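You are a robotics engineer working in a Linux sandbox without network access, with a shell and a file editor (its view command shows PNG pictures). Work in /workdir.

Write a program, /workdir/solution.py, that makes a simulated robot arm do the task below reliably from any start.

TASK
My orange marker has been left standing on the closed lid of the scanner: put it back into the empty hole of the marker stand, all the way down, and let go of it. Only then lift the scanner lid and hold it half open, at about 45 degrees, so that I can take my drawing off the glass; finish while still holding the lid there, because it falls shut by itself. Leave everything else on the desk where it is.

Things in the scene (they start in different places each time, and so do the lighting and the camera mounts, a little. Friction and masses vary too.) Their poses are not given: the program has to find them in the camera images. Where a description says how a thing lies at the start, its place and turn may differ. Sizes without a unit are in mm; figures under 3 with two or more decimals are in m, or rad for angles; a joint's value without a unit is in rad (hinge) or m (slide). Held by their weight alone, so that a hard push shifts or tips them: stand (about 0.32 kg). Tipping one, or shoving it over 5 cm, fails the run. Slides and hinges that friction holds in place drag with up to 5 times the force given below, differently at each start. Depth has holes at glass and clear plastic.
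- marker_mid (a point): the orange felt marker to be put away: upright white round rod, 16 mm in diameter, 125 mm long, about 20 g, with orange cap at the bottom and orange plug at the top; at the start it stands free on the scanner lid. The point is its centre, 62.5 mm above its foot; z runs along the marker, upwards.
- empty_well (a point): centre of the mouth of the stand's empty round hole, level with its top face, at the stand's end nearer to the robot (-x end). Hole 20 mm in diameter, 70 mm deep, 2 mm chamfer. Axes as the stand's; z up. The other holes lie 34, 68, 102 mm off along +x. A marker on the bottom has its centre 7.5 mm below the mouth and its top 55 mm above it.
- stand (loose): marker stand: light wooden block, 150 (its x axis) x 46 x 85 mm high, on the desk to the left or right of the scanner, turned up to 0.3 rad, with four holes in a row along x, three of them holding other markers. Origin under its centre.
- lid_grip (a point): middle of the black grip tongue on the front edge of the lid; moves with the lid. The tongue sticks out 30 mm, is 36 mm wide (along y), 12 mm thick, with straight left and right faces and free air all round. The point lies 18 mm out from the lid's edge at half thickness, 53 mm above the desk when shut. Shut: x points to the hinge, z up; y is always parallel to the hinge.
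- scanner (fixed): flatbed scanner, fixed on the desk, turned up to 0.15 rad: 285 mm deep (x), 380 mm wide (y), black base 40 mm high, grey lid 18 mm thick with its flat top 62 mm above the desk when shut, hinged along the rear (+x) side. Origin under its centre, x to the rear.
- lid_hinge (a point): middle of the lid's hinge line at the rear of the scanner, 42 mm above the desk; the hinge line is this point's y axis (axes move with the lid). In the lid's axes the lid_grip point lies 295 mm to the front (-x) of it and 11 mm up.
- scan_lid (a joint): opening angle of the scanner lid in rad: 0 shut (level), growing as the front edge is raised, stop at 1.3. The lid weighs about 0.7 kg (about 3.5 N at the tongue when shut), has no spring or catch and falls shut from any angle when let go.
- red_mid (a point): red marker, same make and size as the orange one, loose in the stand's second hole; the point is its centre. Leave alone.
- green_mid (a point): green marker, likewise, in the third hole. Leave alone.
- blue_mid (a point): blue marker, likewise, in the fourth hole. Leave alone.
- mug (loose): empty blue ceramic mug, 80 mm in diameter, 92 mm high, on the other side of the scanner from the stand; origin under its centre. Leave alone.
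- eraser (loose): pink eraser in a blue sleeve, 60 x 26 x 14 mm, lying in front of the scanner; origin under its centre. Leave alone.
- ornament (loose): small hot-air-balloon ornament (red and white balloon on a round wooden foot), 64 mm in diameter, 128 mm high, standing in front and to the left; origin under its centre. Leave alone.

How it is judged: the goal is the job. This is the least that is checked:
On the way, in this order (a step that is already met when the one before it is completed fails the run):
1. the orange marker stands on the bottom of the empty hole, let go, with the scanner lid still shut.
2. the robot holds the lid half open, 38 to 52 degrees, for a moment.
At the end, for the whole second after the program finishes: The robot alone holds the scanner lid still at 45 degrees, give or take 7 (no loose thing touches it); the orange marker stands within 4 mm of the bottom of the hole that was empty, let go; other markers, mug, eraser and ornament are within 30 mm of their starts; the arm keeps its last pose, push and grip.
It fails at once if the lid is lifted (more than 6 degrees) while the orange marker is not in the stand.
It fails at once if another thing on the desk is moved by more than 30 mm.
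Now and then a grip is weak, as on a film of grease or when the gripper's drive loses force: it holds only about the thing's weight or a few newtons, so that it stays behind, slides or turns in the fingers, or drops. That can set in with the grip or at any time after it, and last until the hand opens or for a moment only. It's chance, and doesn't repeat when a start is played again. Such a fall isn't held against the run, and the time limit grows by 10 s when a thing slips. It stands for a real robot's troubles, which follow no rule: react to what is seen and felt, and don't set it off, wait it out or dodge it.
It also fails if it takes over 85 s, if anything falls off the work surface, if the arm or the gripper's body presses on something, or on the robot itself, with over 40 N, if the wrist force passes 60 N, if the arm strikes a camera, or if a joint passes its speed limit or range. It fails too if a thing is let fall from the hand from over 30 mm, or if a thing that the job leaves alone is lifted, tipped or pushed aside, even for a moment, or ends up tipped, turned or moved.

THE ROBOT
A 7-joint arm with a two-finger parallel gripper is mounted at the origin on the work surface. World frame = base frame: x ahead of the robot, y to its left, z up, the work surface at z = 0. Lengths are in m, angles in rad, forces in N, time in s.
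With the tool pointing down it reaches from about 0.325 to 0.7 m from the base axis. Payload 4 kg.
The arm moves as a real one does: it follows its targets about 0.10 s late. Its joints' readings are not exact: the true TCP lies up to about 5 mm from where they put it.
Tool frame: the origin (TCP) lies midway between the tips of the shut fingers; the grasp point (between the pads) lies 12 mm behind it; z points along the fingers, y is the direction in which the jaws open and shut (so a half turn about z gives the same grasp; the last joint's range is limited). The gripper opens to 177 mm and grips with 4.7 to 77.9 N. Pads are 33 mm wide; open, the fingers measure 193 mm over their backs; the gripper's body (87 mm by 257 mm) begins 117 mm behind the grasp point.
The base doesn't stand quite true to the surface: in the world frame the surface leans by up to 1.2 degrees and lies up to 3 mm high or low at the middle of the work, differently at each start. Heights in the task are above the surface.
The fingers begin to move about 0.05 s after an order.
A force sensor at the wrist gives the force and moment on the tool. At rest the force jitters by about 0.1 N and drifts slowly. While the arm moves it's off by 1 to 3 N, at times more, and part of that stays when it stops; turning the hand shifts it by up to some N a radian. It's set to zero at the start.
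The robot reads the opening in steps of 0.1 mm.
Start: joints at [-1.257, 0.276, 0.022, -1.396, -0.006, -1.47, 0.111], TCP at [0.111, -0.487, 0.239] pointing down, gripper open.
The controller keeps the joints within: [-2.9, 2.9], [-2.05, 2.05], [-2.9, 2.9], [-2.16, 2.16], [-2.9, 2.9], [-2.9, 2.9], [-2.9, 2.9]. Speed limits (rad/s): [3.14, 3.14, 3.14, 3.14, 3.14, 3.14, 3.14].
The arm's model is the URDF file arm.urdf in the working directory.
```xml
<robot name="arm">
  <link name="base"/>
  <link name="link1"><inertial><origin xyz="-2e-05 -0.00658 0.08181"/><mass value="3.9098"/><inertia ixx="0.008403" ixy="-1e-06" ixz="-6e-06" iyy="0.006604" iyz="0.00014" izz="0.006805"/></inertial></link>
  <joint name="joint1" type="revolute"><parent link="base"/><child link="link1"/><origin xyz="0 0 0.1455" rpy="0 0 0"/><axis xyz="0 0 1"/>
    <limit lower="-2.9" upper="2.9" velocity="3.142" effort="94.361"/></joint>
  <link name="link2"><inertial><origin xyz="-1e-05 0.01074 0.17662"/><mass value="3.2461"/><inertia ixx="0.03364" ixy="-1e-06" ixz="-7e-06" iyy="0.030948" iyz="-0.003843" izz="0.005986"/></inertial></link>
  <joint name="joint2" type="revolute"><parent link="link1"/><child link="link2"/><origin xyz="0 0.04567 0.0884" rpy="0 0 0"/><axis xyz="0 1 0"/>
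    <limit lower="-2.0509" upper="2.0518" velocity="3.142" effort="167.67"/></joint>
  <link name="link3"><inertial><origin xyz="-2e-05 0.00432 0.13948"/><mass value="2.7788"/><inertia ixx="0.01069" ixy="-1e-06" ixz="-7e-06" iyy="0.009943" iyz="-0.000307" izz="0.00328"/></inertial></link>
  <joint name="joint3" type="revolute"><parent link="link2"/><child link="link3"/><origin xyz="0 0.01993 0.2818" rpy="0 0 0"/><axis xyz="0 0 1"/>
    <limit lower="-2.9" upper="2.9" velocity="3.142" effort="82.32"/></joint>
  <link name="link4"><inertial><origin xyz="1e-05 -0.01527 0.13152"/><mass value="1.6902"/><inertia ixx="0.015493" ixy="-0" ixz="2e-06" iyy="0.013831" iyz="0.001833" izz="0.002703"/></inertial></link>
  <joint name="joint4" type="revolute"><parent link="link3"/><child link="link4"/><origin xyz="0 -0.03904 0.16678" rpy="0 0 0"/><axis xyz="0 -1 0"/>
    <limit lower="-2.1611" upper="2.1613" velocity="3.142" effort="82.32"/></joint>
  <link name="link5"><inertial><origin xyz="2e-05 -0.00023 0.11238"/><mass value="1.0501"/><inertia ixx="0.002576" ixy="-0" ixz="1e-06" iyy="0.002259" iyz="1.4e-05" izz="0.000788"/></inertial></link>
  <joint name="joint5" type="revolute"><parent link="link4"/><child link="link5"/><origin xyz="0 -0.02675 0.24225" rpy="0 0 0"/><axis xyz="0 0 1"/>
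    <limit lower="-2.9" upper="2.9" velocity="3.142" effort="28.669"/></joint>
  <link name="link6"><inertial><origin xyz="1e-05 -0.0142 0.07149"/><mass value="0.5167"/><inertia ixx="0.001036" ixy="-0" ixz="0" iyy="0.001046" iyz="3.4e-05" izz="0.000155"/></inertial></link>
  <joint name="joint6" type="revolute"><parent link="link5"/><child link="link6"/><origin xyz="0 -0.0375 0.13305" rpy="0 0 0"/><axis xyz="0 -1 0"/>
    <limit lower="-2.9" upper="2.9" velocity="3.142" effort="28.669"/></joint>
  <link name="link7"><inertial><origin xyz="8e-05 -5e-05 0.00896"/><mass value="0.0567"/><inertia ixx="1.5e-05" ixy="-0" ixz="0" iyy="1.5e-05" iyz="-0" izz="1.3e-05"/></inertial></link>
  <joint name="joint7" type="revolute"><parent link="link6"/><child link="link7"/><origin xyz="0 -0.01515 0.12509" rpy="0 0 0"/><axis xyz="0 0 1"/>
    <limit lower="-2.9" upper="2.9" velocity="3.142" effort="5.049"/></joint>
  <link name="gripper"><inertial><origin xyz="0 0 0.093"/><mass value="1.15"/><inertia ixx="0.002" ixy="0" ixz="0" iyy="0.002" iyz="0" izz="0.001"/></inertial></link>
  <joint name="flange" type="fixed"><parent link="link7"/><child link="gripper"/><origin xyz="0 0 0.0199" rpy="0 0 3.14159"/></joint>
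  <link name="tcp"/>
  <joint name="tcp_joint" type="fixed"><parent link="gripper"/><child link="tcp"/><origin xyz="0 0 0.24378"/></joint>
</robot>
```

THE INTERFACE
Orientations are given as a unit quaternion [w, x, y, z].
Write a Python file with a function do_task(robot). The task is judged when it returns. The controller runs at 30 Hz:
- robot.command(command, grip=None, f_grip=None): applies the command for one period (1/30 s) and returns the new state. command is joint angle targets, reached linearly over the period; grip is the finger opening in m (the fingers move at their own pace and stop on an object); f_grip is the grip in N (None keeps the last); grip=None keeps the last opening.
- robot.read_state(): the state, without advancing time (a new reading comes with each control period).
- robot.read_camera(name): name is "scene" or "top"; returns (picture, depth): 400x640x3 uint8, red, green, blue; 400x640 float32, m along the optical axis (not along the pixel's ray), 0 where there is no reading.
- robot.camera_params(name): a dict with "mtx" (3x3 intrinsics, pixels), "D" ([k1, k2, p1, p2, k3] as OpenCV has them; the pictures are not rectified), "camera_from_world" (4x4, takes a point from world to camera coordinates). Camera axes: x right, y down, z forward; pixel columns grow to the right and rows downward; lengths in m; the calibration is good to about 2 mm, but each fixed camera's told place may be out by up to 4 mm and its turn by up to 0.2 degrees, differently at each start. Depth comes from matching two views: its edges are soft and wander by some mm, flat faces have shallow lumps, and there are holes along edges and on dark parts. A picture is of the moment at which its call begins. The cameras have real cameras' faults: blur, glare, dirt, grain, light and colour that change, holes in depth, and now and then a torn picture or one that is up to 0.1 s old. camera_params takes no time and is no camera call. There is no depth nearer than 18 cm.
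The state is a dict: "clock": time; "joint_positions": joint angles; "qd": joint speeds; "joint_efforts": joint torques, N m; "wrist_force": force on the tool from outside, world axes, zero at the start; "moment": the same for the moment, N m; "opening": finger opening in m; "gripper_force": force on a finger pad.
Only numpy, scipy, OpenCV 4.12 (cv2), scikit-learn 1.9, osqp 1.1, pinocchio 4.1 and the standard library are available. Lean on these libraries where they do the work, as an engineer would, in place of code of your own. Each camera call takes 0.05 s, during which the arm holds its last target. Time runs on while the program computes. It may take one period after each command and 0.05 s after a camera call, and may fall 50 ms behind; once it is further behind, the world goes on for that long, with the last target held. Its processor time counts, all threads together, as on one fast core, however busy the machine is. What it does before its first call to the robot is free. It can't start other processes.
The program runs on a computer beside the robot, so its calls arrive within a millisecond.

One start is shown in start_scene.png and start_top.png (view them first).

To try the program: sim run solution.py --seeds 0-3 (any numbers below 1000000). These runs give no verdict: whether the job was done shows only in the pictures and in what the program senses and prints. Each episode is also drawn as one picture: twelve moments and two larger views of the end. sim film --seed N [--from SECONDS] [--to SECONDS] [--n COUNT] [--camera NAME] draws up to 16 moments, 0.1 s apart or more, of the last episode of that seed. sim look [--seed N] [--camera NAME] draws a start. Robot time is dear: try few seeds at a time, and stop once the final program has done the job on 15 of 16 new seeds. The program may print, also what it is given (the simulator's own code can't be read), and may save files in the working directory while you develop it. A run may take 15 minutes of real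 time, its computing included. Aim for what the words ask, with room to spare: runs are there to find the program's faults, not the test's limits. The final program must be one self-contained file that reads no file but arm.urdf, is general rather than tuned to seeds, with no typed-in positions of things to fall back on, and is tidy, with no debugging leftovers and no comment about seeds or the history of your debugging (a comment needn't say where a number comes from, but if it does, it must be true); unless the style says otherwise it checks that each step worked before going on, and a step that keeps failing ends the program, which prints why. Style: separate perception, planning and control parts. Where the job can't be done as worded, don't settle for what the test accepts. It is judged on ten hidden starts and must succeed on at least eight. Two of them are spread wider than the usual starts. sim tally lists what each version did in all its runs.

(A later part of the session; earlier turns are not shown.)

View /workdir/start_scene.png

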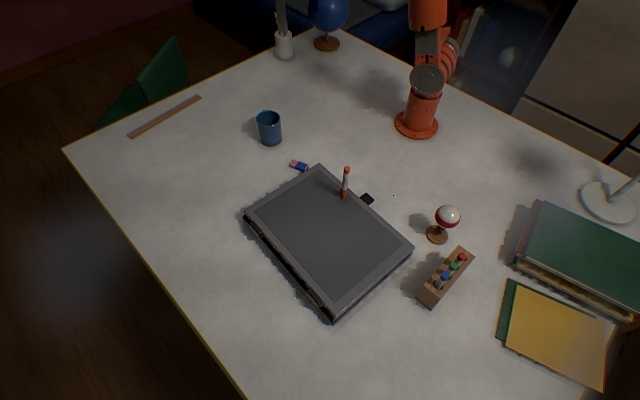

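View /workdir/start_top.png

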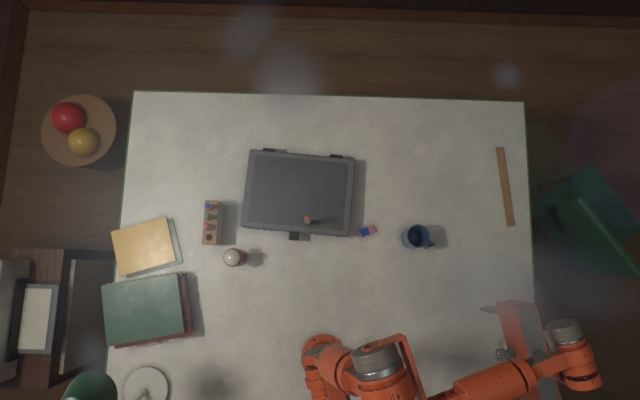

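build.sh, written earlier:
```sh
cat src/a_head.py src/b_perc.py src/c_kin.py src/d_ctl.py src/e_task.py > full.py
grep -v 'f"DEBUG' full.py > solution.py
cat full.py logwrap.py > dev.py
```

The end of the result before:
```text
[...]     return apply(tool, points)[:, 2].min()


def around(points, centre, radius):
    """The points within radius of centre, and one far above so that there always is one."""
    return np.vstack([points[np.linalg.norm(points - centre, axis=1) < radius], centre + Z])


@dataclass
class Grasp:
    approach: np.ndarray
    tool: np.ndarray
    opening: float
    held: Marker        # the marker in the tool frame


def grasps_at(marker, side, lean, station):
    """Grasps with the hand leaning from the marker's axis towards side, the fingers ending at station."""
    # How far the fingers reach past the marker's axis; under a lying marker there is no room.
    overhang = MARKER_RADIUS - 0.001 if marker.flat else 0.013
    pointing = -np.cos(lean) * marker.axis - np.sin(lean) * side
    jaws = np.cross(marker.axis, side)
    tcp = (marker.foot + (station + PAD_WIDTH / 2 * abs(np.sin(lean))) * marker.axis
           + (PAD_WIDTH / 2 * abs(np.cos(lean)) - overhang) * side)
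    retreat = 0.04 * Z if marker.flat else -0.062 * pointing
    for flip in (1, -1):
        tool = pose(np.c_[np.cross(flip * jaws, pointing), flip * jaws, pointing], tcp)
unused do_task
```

```bash
cd /workdir; sim run solution.py --seeds 100-107
```

```text
seed 100: ran (33.89 s, 0.56 s of it while the program computed)
  peaks (forces smoothed over 0.04 s; joint_speed as a share of its limit): {'wrist_N': 7.88, 'joint_speed': 0.3}
  printed:
     19.5 s: the marker is in the stand
     32.6 s: holding the lid at 45.2 degrees
seed 101: ran (35.15 s, 0.55 s of it while the program computed)
  peaks (forces smoothed over 0.04 s; joint_speed as a share of its limit): {'wrist_N': 7.84, 'joint_speed': 0.35}
  printed:
     21.1 s: the marker is in the stand
     33.9 s: holding the lid at 44.8 degrees
seed 102: ran (38.07 s, 0.57 s of it while the program computed)
  peaks (forces smoothed over 0.04 s; joint_speed as a share of its limit): {'wrist_N': 7.81, 'joint_speed': 0.39}
  printed:
     19.6 s: putting the marker away: the marker is not seen in the hole
     22.2 s: the marker is in the stand
     36.8 s: holding the lid at 44.4 degrees
seed 103: ran (34.19 s, 0.56 s of it while the program computed)
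  peaks (forces smoothed over 0.04 s; joint_speed as a share of its limit): {'wrist_N': 7.12, 'joint_speed': 0.31}
  printed:
     20.0 s: the marker is in the stand
     32.9 s: holding the lid at 45.1 degrees
seed 104: ran (32.72 s, 0.52 s of it while the program computed)
  peaks (forces smoothed over 0.04 s; joint_speed as a share of its limit): {'wrist_N': 7.66, 'joint_speed': 0.32}
  printed:
     18.8 s: the marker is in the stand
     31.4 s: holding the lid at 45.1 degrees
seed 105: ran (32.96 s, 0.56 s of it while the program computed)
  peaks (forces smoothed over 0.04 s; joint_speed as a share of its limit): {'wrist_N': 7.56, 'joint_speed': 0.34}
  printed:
     19.2 s: the marker is in the stand
     31.7 s: holding the lid at 45.5 degrees
seed 106: ran (40.53 s, 0.59 s of it while the program computed)
  peaks (forces smoothed over 0.04 s; joint_speed as a share of its limit): {'wrist_N': 7.76, 'joint_speed': 0.37}
  printed:
     20.0 s: putting the marker away: the bottom of the hole was not felt
     24.7 s: the marker is in the stand
     39.2 s: holding the lid at 45.5 degrees
seed 107: ran (35.79 s, 0.56 s of it while the program computed)
  peaks (forces smoothed over 0.04 s; joint_speed as a share of its limit): {'wrist_N': 10.71, 'joint_speed': 0.43}
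  printed:
     21.3 s: the marker is in the stand
     34.5 s: holding the lid at 45.3 degrees
seed 100 drawn, picture: /workdir/pics/film_56_100.png
seed 101 drawn, picture: /workdir/pics/film_56_101.png
seed 102 drawn, picture: /workdir/pics/film_56_102.png
seed 103 drawn, picture: /workdir/pics/film_56_103.png
seed 104 drawn, picture: /workdir/pics/film_56_104.png
seed 105 drawn, picture: /workdir/pics/film_56_105.png
seed 106 drawn, picture: /workdir/pics/film_56_106.png
seed 107 drawn, picture: /workdir/pics/film_56_107.png
8 run
```

View /workdir/pics/film_56_102.png

View /workdir/pics/film_56_106.png

```bash
cd /workdir; sim run solution.py --seeds 108-115
```

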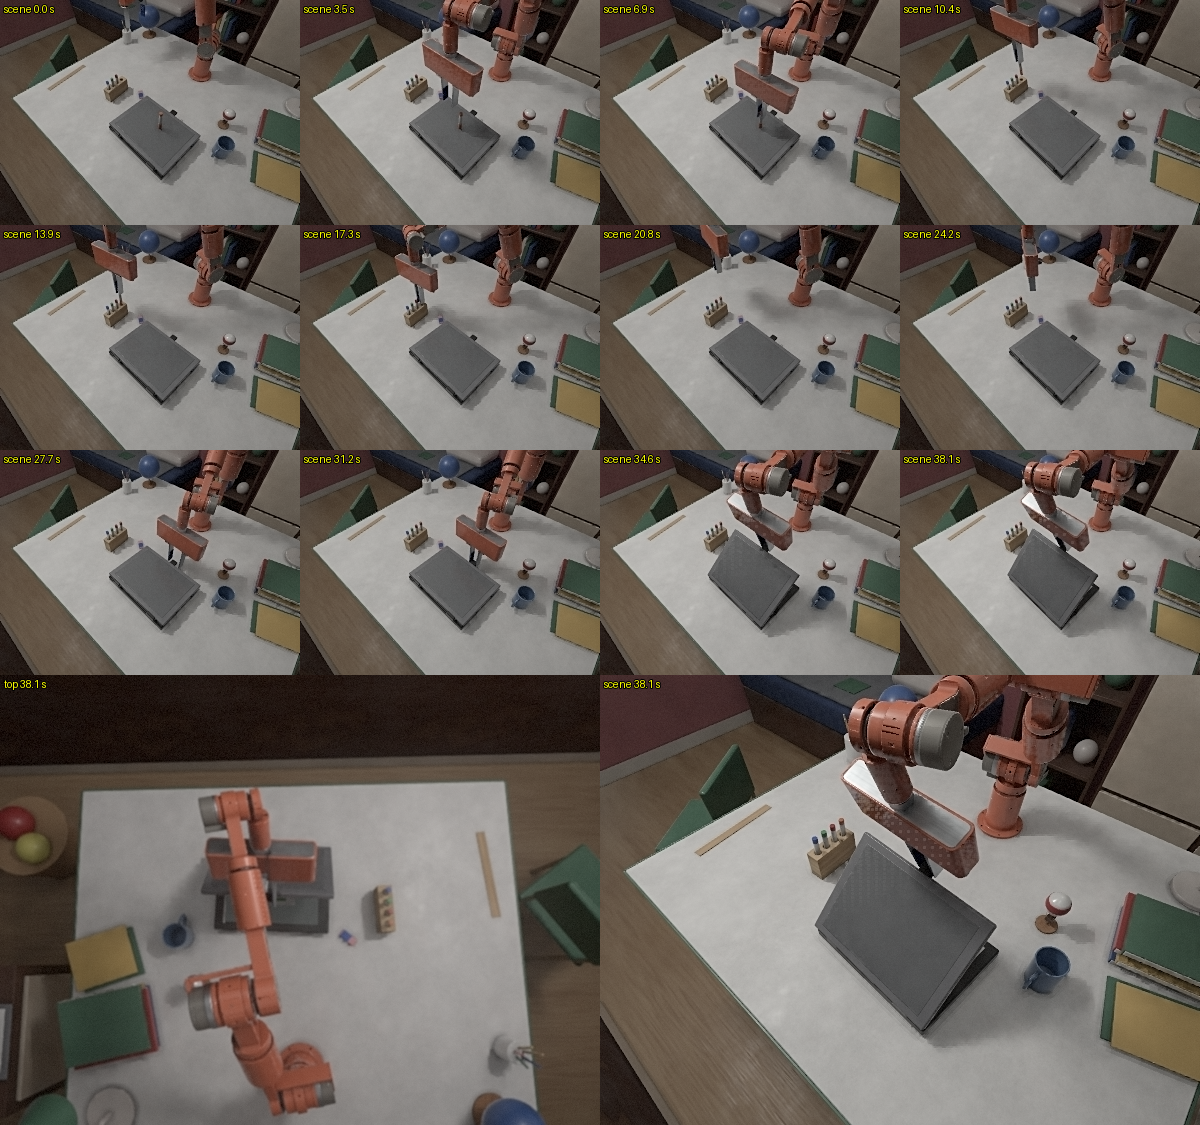

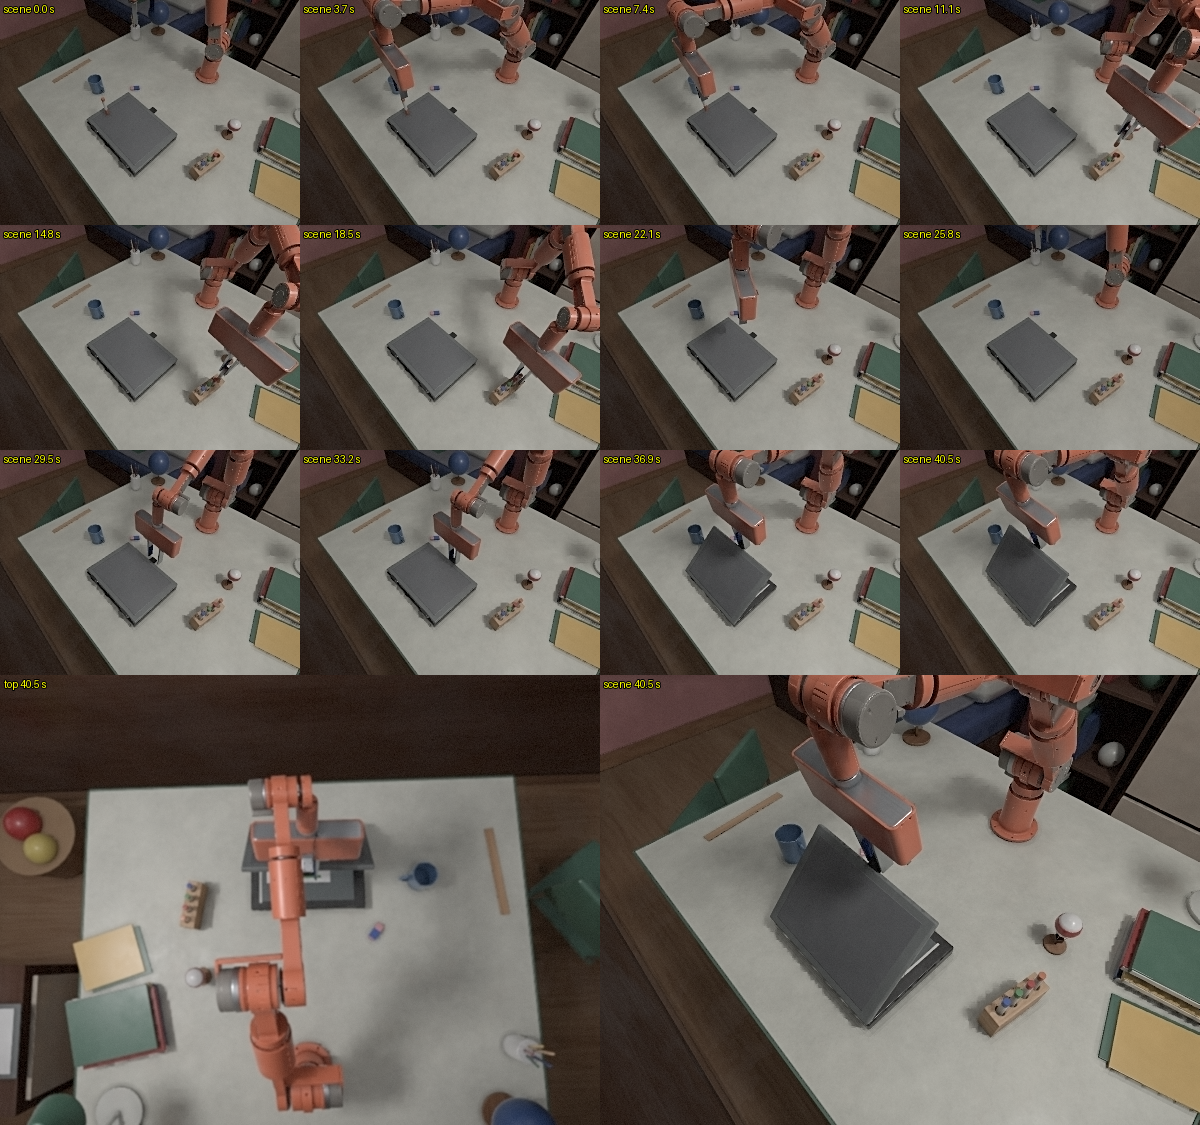

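```text
seed 108: ran (39.28 s, 0.57 s of it while the program computed)
  peaks (forces smoothed over 0.04 s; joint_speed as a share of its limit): {'wrist_N': 8.92, 'joint_speed': 0.46}
  printed:
     21.0 s: putting the marker away: the marker is not seen in the hole
     23.5 s: the marker is in the stand
     38.0 s: holding the lid at 44.9 degrees
seed 109: ran (32.9 s, 0.57 s of it while the program computed)
  peaks (forces smoothed over 0.04 s; joint_speed as a share of its limit): {'wrist_N': 8.05, 'joint_speed': 0.33}
  printed:
     19.3 s: the marker is in the stand
     31.6 s: holding the lid at 45.0 degrees
seed 110: ran (32.99 s, 0.56 s of it while the program computed)
  peaks (forces smoothed over 0.04 s; joint_speed as a share of its limit): {'wrist_N': 7.58, 'joint_speed': 0.36}
  printed:
     19.3 s: the marker is in the stand
     31.7 s: holding the lid at 44.3 degrees
seed 111: ran (33.87 s, 0.57 s of it while the program computed)
  peaks (forces smoothed over 0.04 s; joint_speed as a share of its limit): {'wrist_N': 9.17, 'joint_speed': 0.37}
  printed:
     19.5 s: the marker is in the stand
     32.6 s: holding the lid at 45.5 degrees
seed 112: ran (47.81 s, 0.71 s of it while the program computed)
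  peaks (forces smoothed over 0.04 s; joint_speed as a share of its limit): {'wrist_N': 9.36, 'joint_speed': 0.31}
  printed:
     12.1 s: the marker has shifted in the fingers
     16.0 s: the marker was stopped at a depth of -1 mm
     20.1 s: the marker was stopped at a depth of -0 mm
     22.3 s: the marker was stopped at a depth of -0 mm
     24.8 s: the marker was stopped at a depth of -0 mm
     26.8 s: the marker was stopped at a depth of 0 mm
     34.6 s: the marker is in the stand
     46.5 s: holding the lid at 43.9 degrees
seed 113: ran (31.28 s, 0.55 s of it while the program computed)
  peaks (forces smoothed over 0.04 s; joint_speed as a share of its limit): {'wrist_N': 7.38, 'joint_speed': 0.37}
  printed:
     17.7 s: the marker is in the stand
     30.0 s: holding the lid at 45.5 degrees
seed 114: ran (33.71 s, 0.54 s of it while the program computed)
  peaks (forces smoothed over 0.04 s; joint_speed as a share of its limit): {'wrist_N': 9.22, 'joint_speed': 0.34}
  printed:
     20.0 s: the marker is in the stand
     32.4 s: holding the lid at 44.3 degrees
seed 115: ran (34.33 s, 0.56 s of it while the program computed)
  peaks (forces smoothed over 0.04 s; joint_speed as a share of its limit): {'wrist_N': 8.33, 'joint_speed': 0.4}
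  printed:
     20.6 s: the marker is in the stand
     33.0 s: holding the lid at 45.1 degrees
seed 108 drawn, picture: /workdir/pics/film_64_108.png
seed 109 drawn, picture: /workdir/pics/film_64_109.png
seed 110 drawn, picture: /workdir/pics/film_64_110.png
seed 111 drawn, picture: /workdir/pics/film_64_111.png
seed 112 drawn, picture: /workdir/pics/film_64_112.png
seed 113 drawn, picture: /workdir/pics/film_64_113.png
seed 114 drawn, picture: /workdir/pics/film_64_114.png
seed 115 drawn, picture: /workdir/pics/film_64_115.png
8 run
```

```bash
cd /workdir; python3 - <<'E'
import cv2,numpy as np,glob
T=[]
for s in range(100,116):
    im=cv2.imread(glob.glob(f'pics/film_*_{s}.png')[0])
    a=cv2.resize(im[50:215,70:280],(315,248),interpolation=cv2.INTER_CUBIC)
    b=cv2.resize(im[450+50:450+215,70+300:280+300],(315,248),interpolation=cv2.INTER_CUBIC)
    c=cv2.resize(im[675+100:675+430,600+140:600+560],(315,248),interpolation=cv2.INTER_AREA)
    t=np.hstack([a,b,c]);t=np.clip(t*1.35,0,255).astype(np.uint8);cv2.putText(t,str(s),(3,18),0,.6,(0,255,255),2);T.append(t)
cv2.imwrite('pics/m.png',np.vstack([np.hstack(T[k:k+2]) for k in range(0,16,2)]))
E
sim run dev.py --seeds 112
```

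View /workdir/pics/m.png

```text
seed 112: ran (37.65 s, 0.75 s of it while the program computed)
  peaks (forces smoothed over 0.04 s; joint_speed as a share of its limit): {'wrist_N': 10.11, 'joint_speed': 0.28}
  printed:
       seen [-4.3  1.  -2.7] tilt 2.4 restand [ 0.1  0.  -0.3]
     12.2 s: DEBUG excess -3.6 misfit 0.9 corr [-1.809  1.017  0.605]
     14.7 s: DEBUG depth -1.1 lateral [0.21  0.087]
     14.7 s: the marker was stopped at a depth of -1 mm
       seen [-0.6  0.8 -2.5] tilt 0.3 restand [ 0.1  0.  -0.2]
     16.7 s: DEBUG excess -3.5 misfit 0.3 corr [1.263 0.785 0.009]
     22.6 s: DEBUG depth 69.7 lateral [-0.048  0.291]
    DEBUG inhole 6 9 0
     24.6 s: the marker is in the stand
     29.6 s: DEBUG edge -6.4
     36.4 s: DEBUG [45.    43.904 43.92 ] [-5.244 -0.122 -0.729] 38.0166631937027
     36.4 s: holding the lid at 43.9 degrees
    end 36.4 log/004547.pkl
seed 112 drawn, picture: /workdir/pics/film_65_112.png
1 run
```

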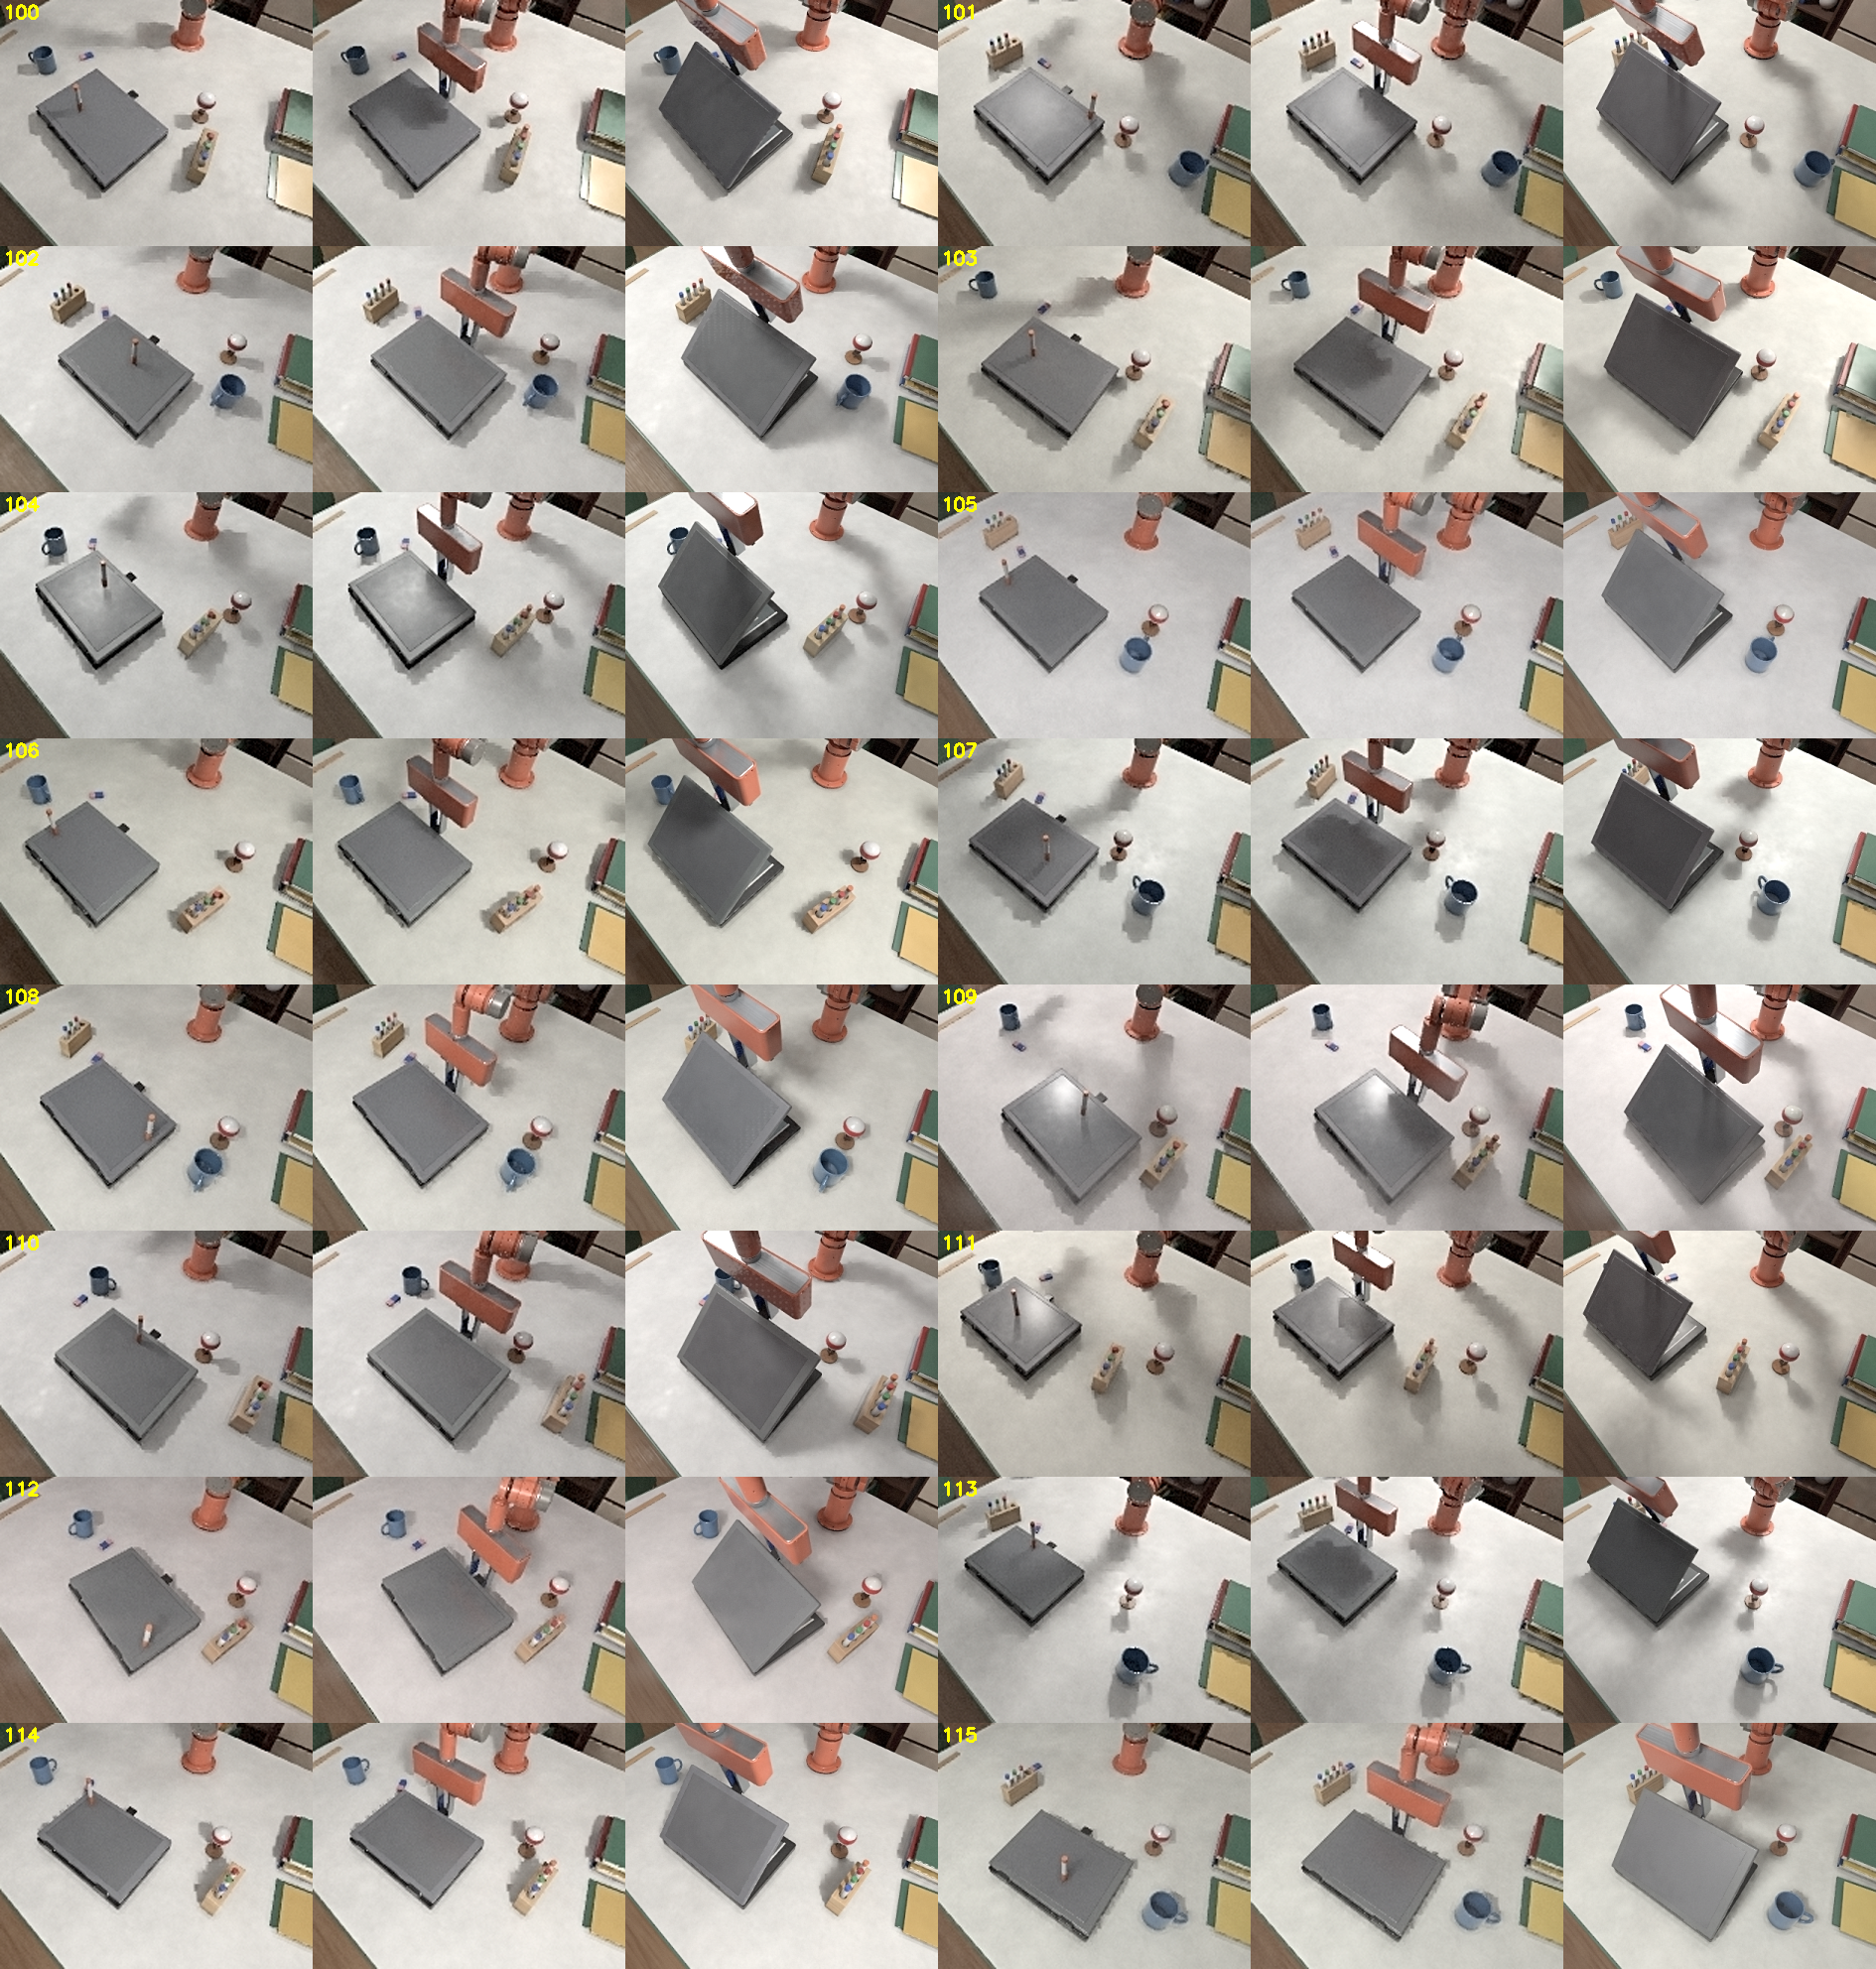

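```bash
cd /workdir; sim tally | tail -25; rm -rf log data src __pycache__ t[0-9].py v[0-9].py dev*.py drop.py off.py exp1.py rec.py lg.py grab.py logwrap.py ed.py full.py build.sh; python3 -c "import ast;ast.parse(open('solution.py').read())"; ls
```

```text
version 1, grab.py: 12 runs, on seeds 0-11; peak wrist force 1 N, highest fall 0 mm, largest shift of a thing to be left alone 0 mm
version 2, dev.py: 2 runs, on seeds 1-2; peak wrist force 11 N, highest fall 0 mm, largest shift of a thing to be left alone 0 mm
version 3, dev.py: 4 runs, on seeds 0-3; peak wrist force 8 N, highest fall 0 mm, largest shift of a thing to be left alone 0 mm
version 4, dev_drop.py: 6 runs, on seeds 4-9; peak wrist force 8 N, highest fall 86 mm, largest shift of a thing to be left alone 2 mm
version 5, dev_drop.py: 4 runs, on seeds 5,9-11; peak wrist force 16 N, highest fall 115 mm, largest shift of a thing to be left alone 1 mm
version 6, dev_off.py: 6 runs, on seeds 12-17; peak wrist force 1 N, highest fall 0 mm, largest shift of a thing to be left alone 0 mm
version 7, dev_off.py: 4 runs, on seeds 12-15; peak wrist force 10 N, highest fall 0 mm, largest shift of a thing to be left alone 7 mm
version 8, dev_drop.py: 6 runs, on seeds 16-21; peak wrist force 11 N, highest fall 90 mm, largest shift of a thing to be left alone 4 mm
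version 9, dev_drop.py: 4 runs, on seeds 19,22-24; peak wrist force 9 N, highest fall 90 mm, largest shift of a thing to be left alone 0 mm
version 10, solution.py as it stands: 16 runs, on seeds 100-115; peak wrist force 11 N, highest fall 0 mm, largest shift of a thing to be left alone 1 mm
version 11, dev.py: 1 runs, on seeds 112; peak wrist force 10 N, highest fall 0 mm, largest shift of a thing to be left alone 0 mm
arm.urdf
pics
solution.py
start_scene.png
start_top.png
```

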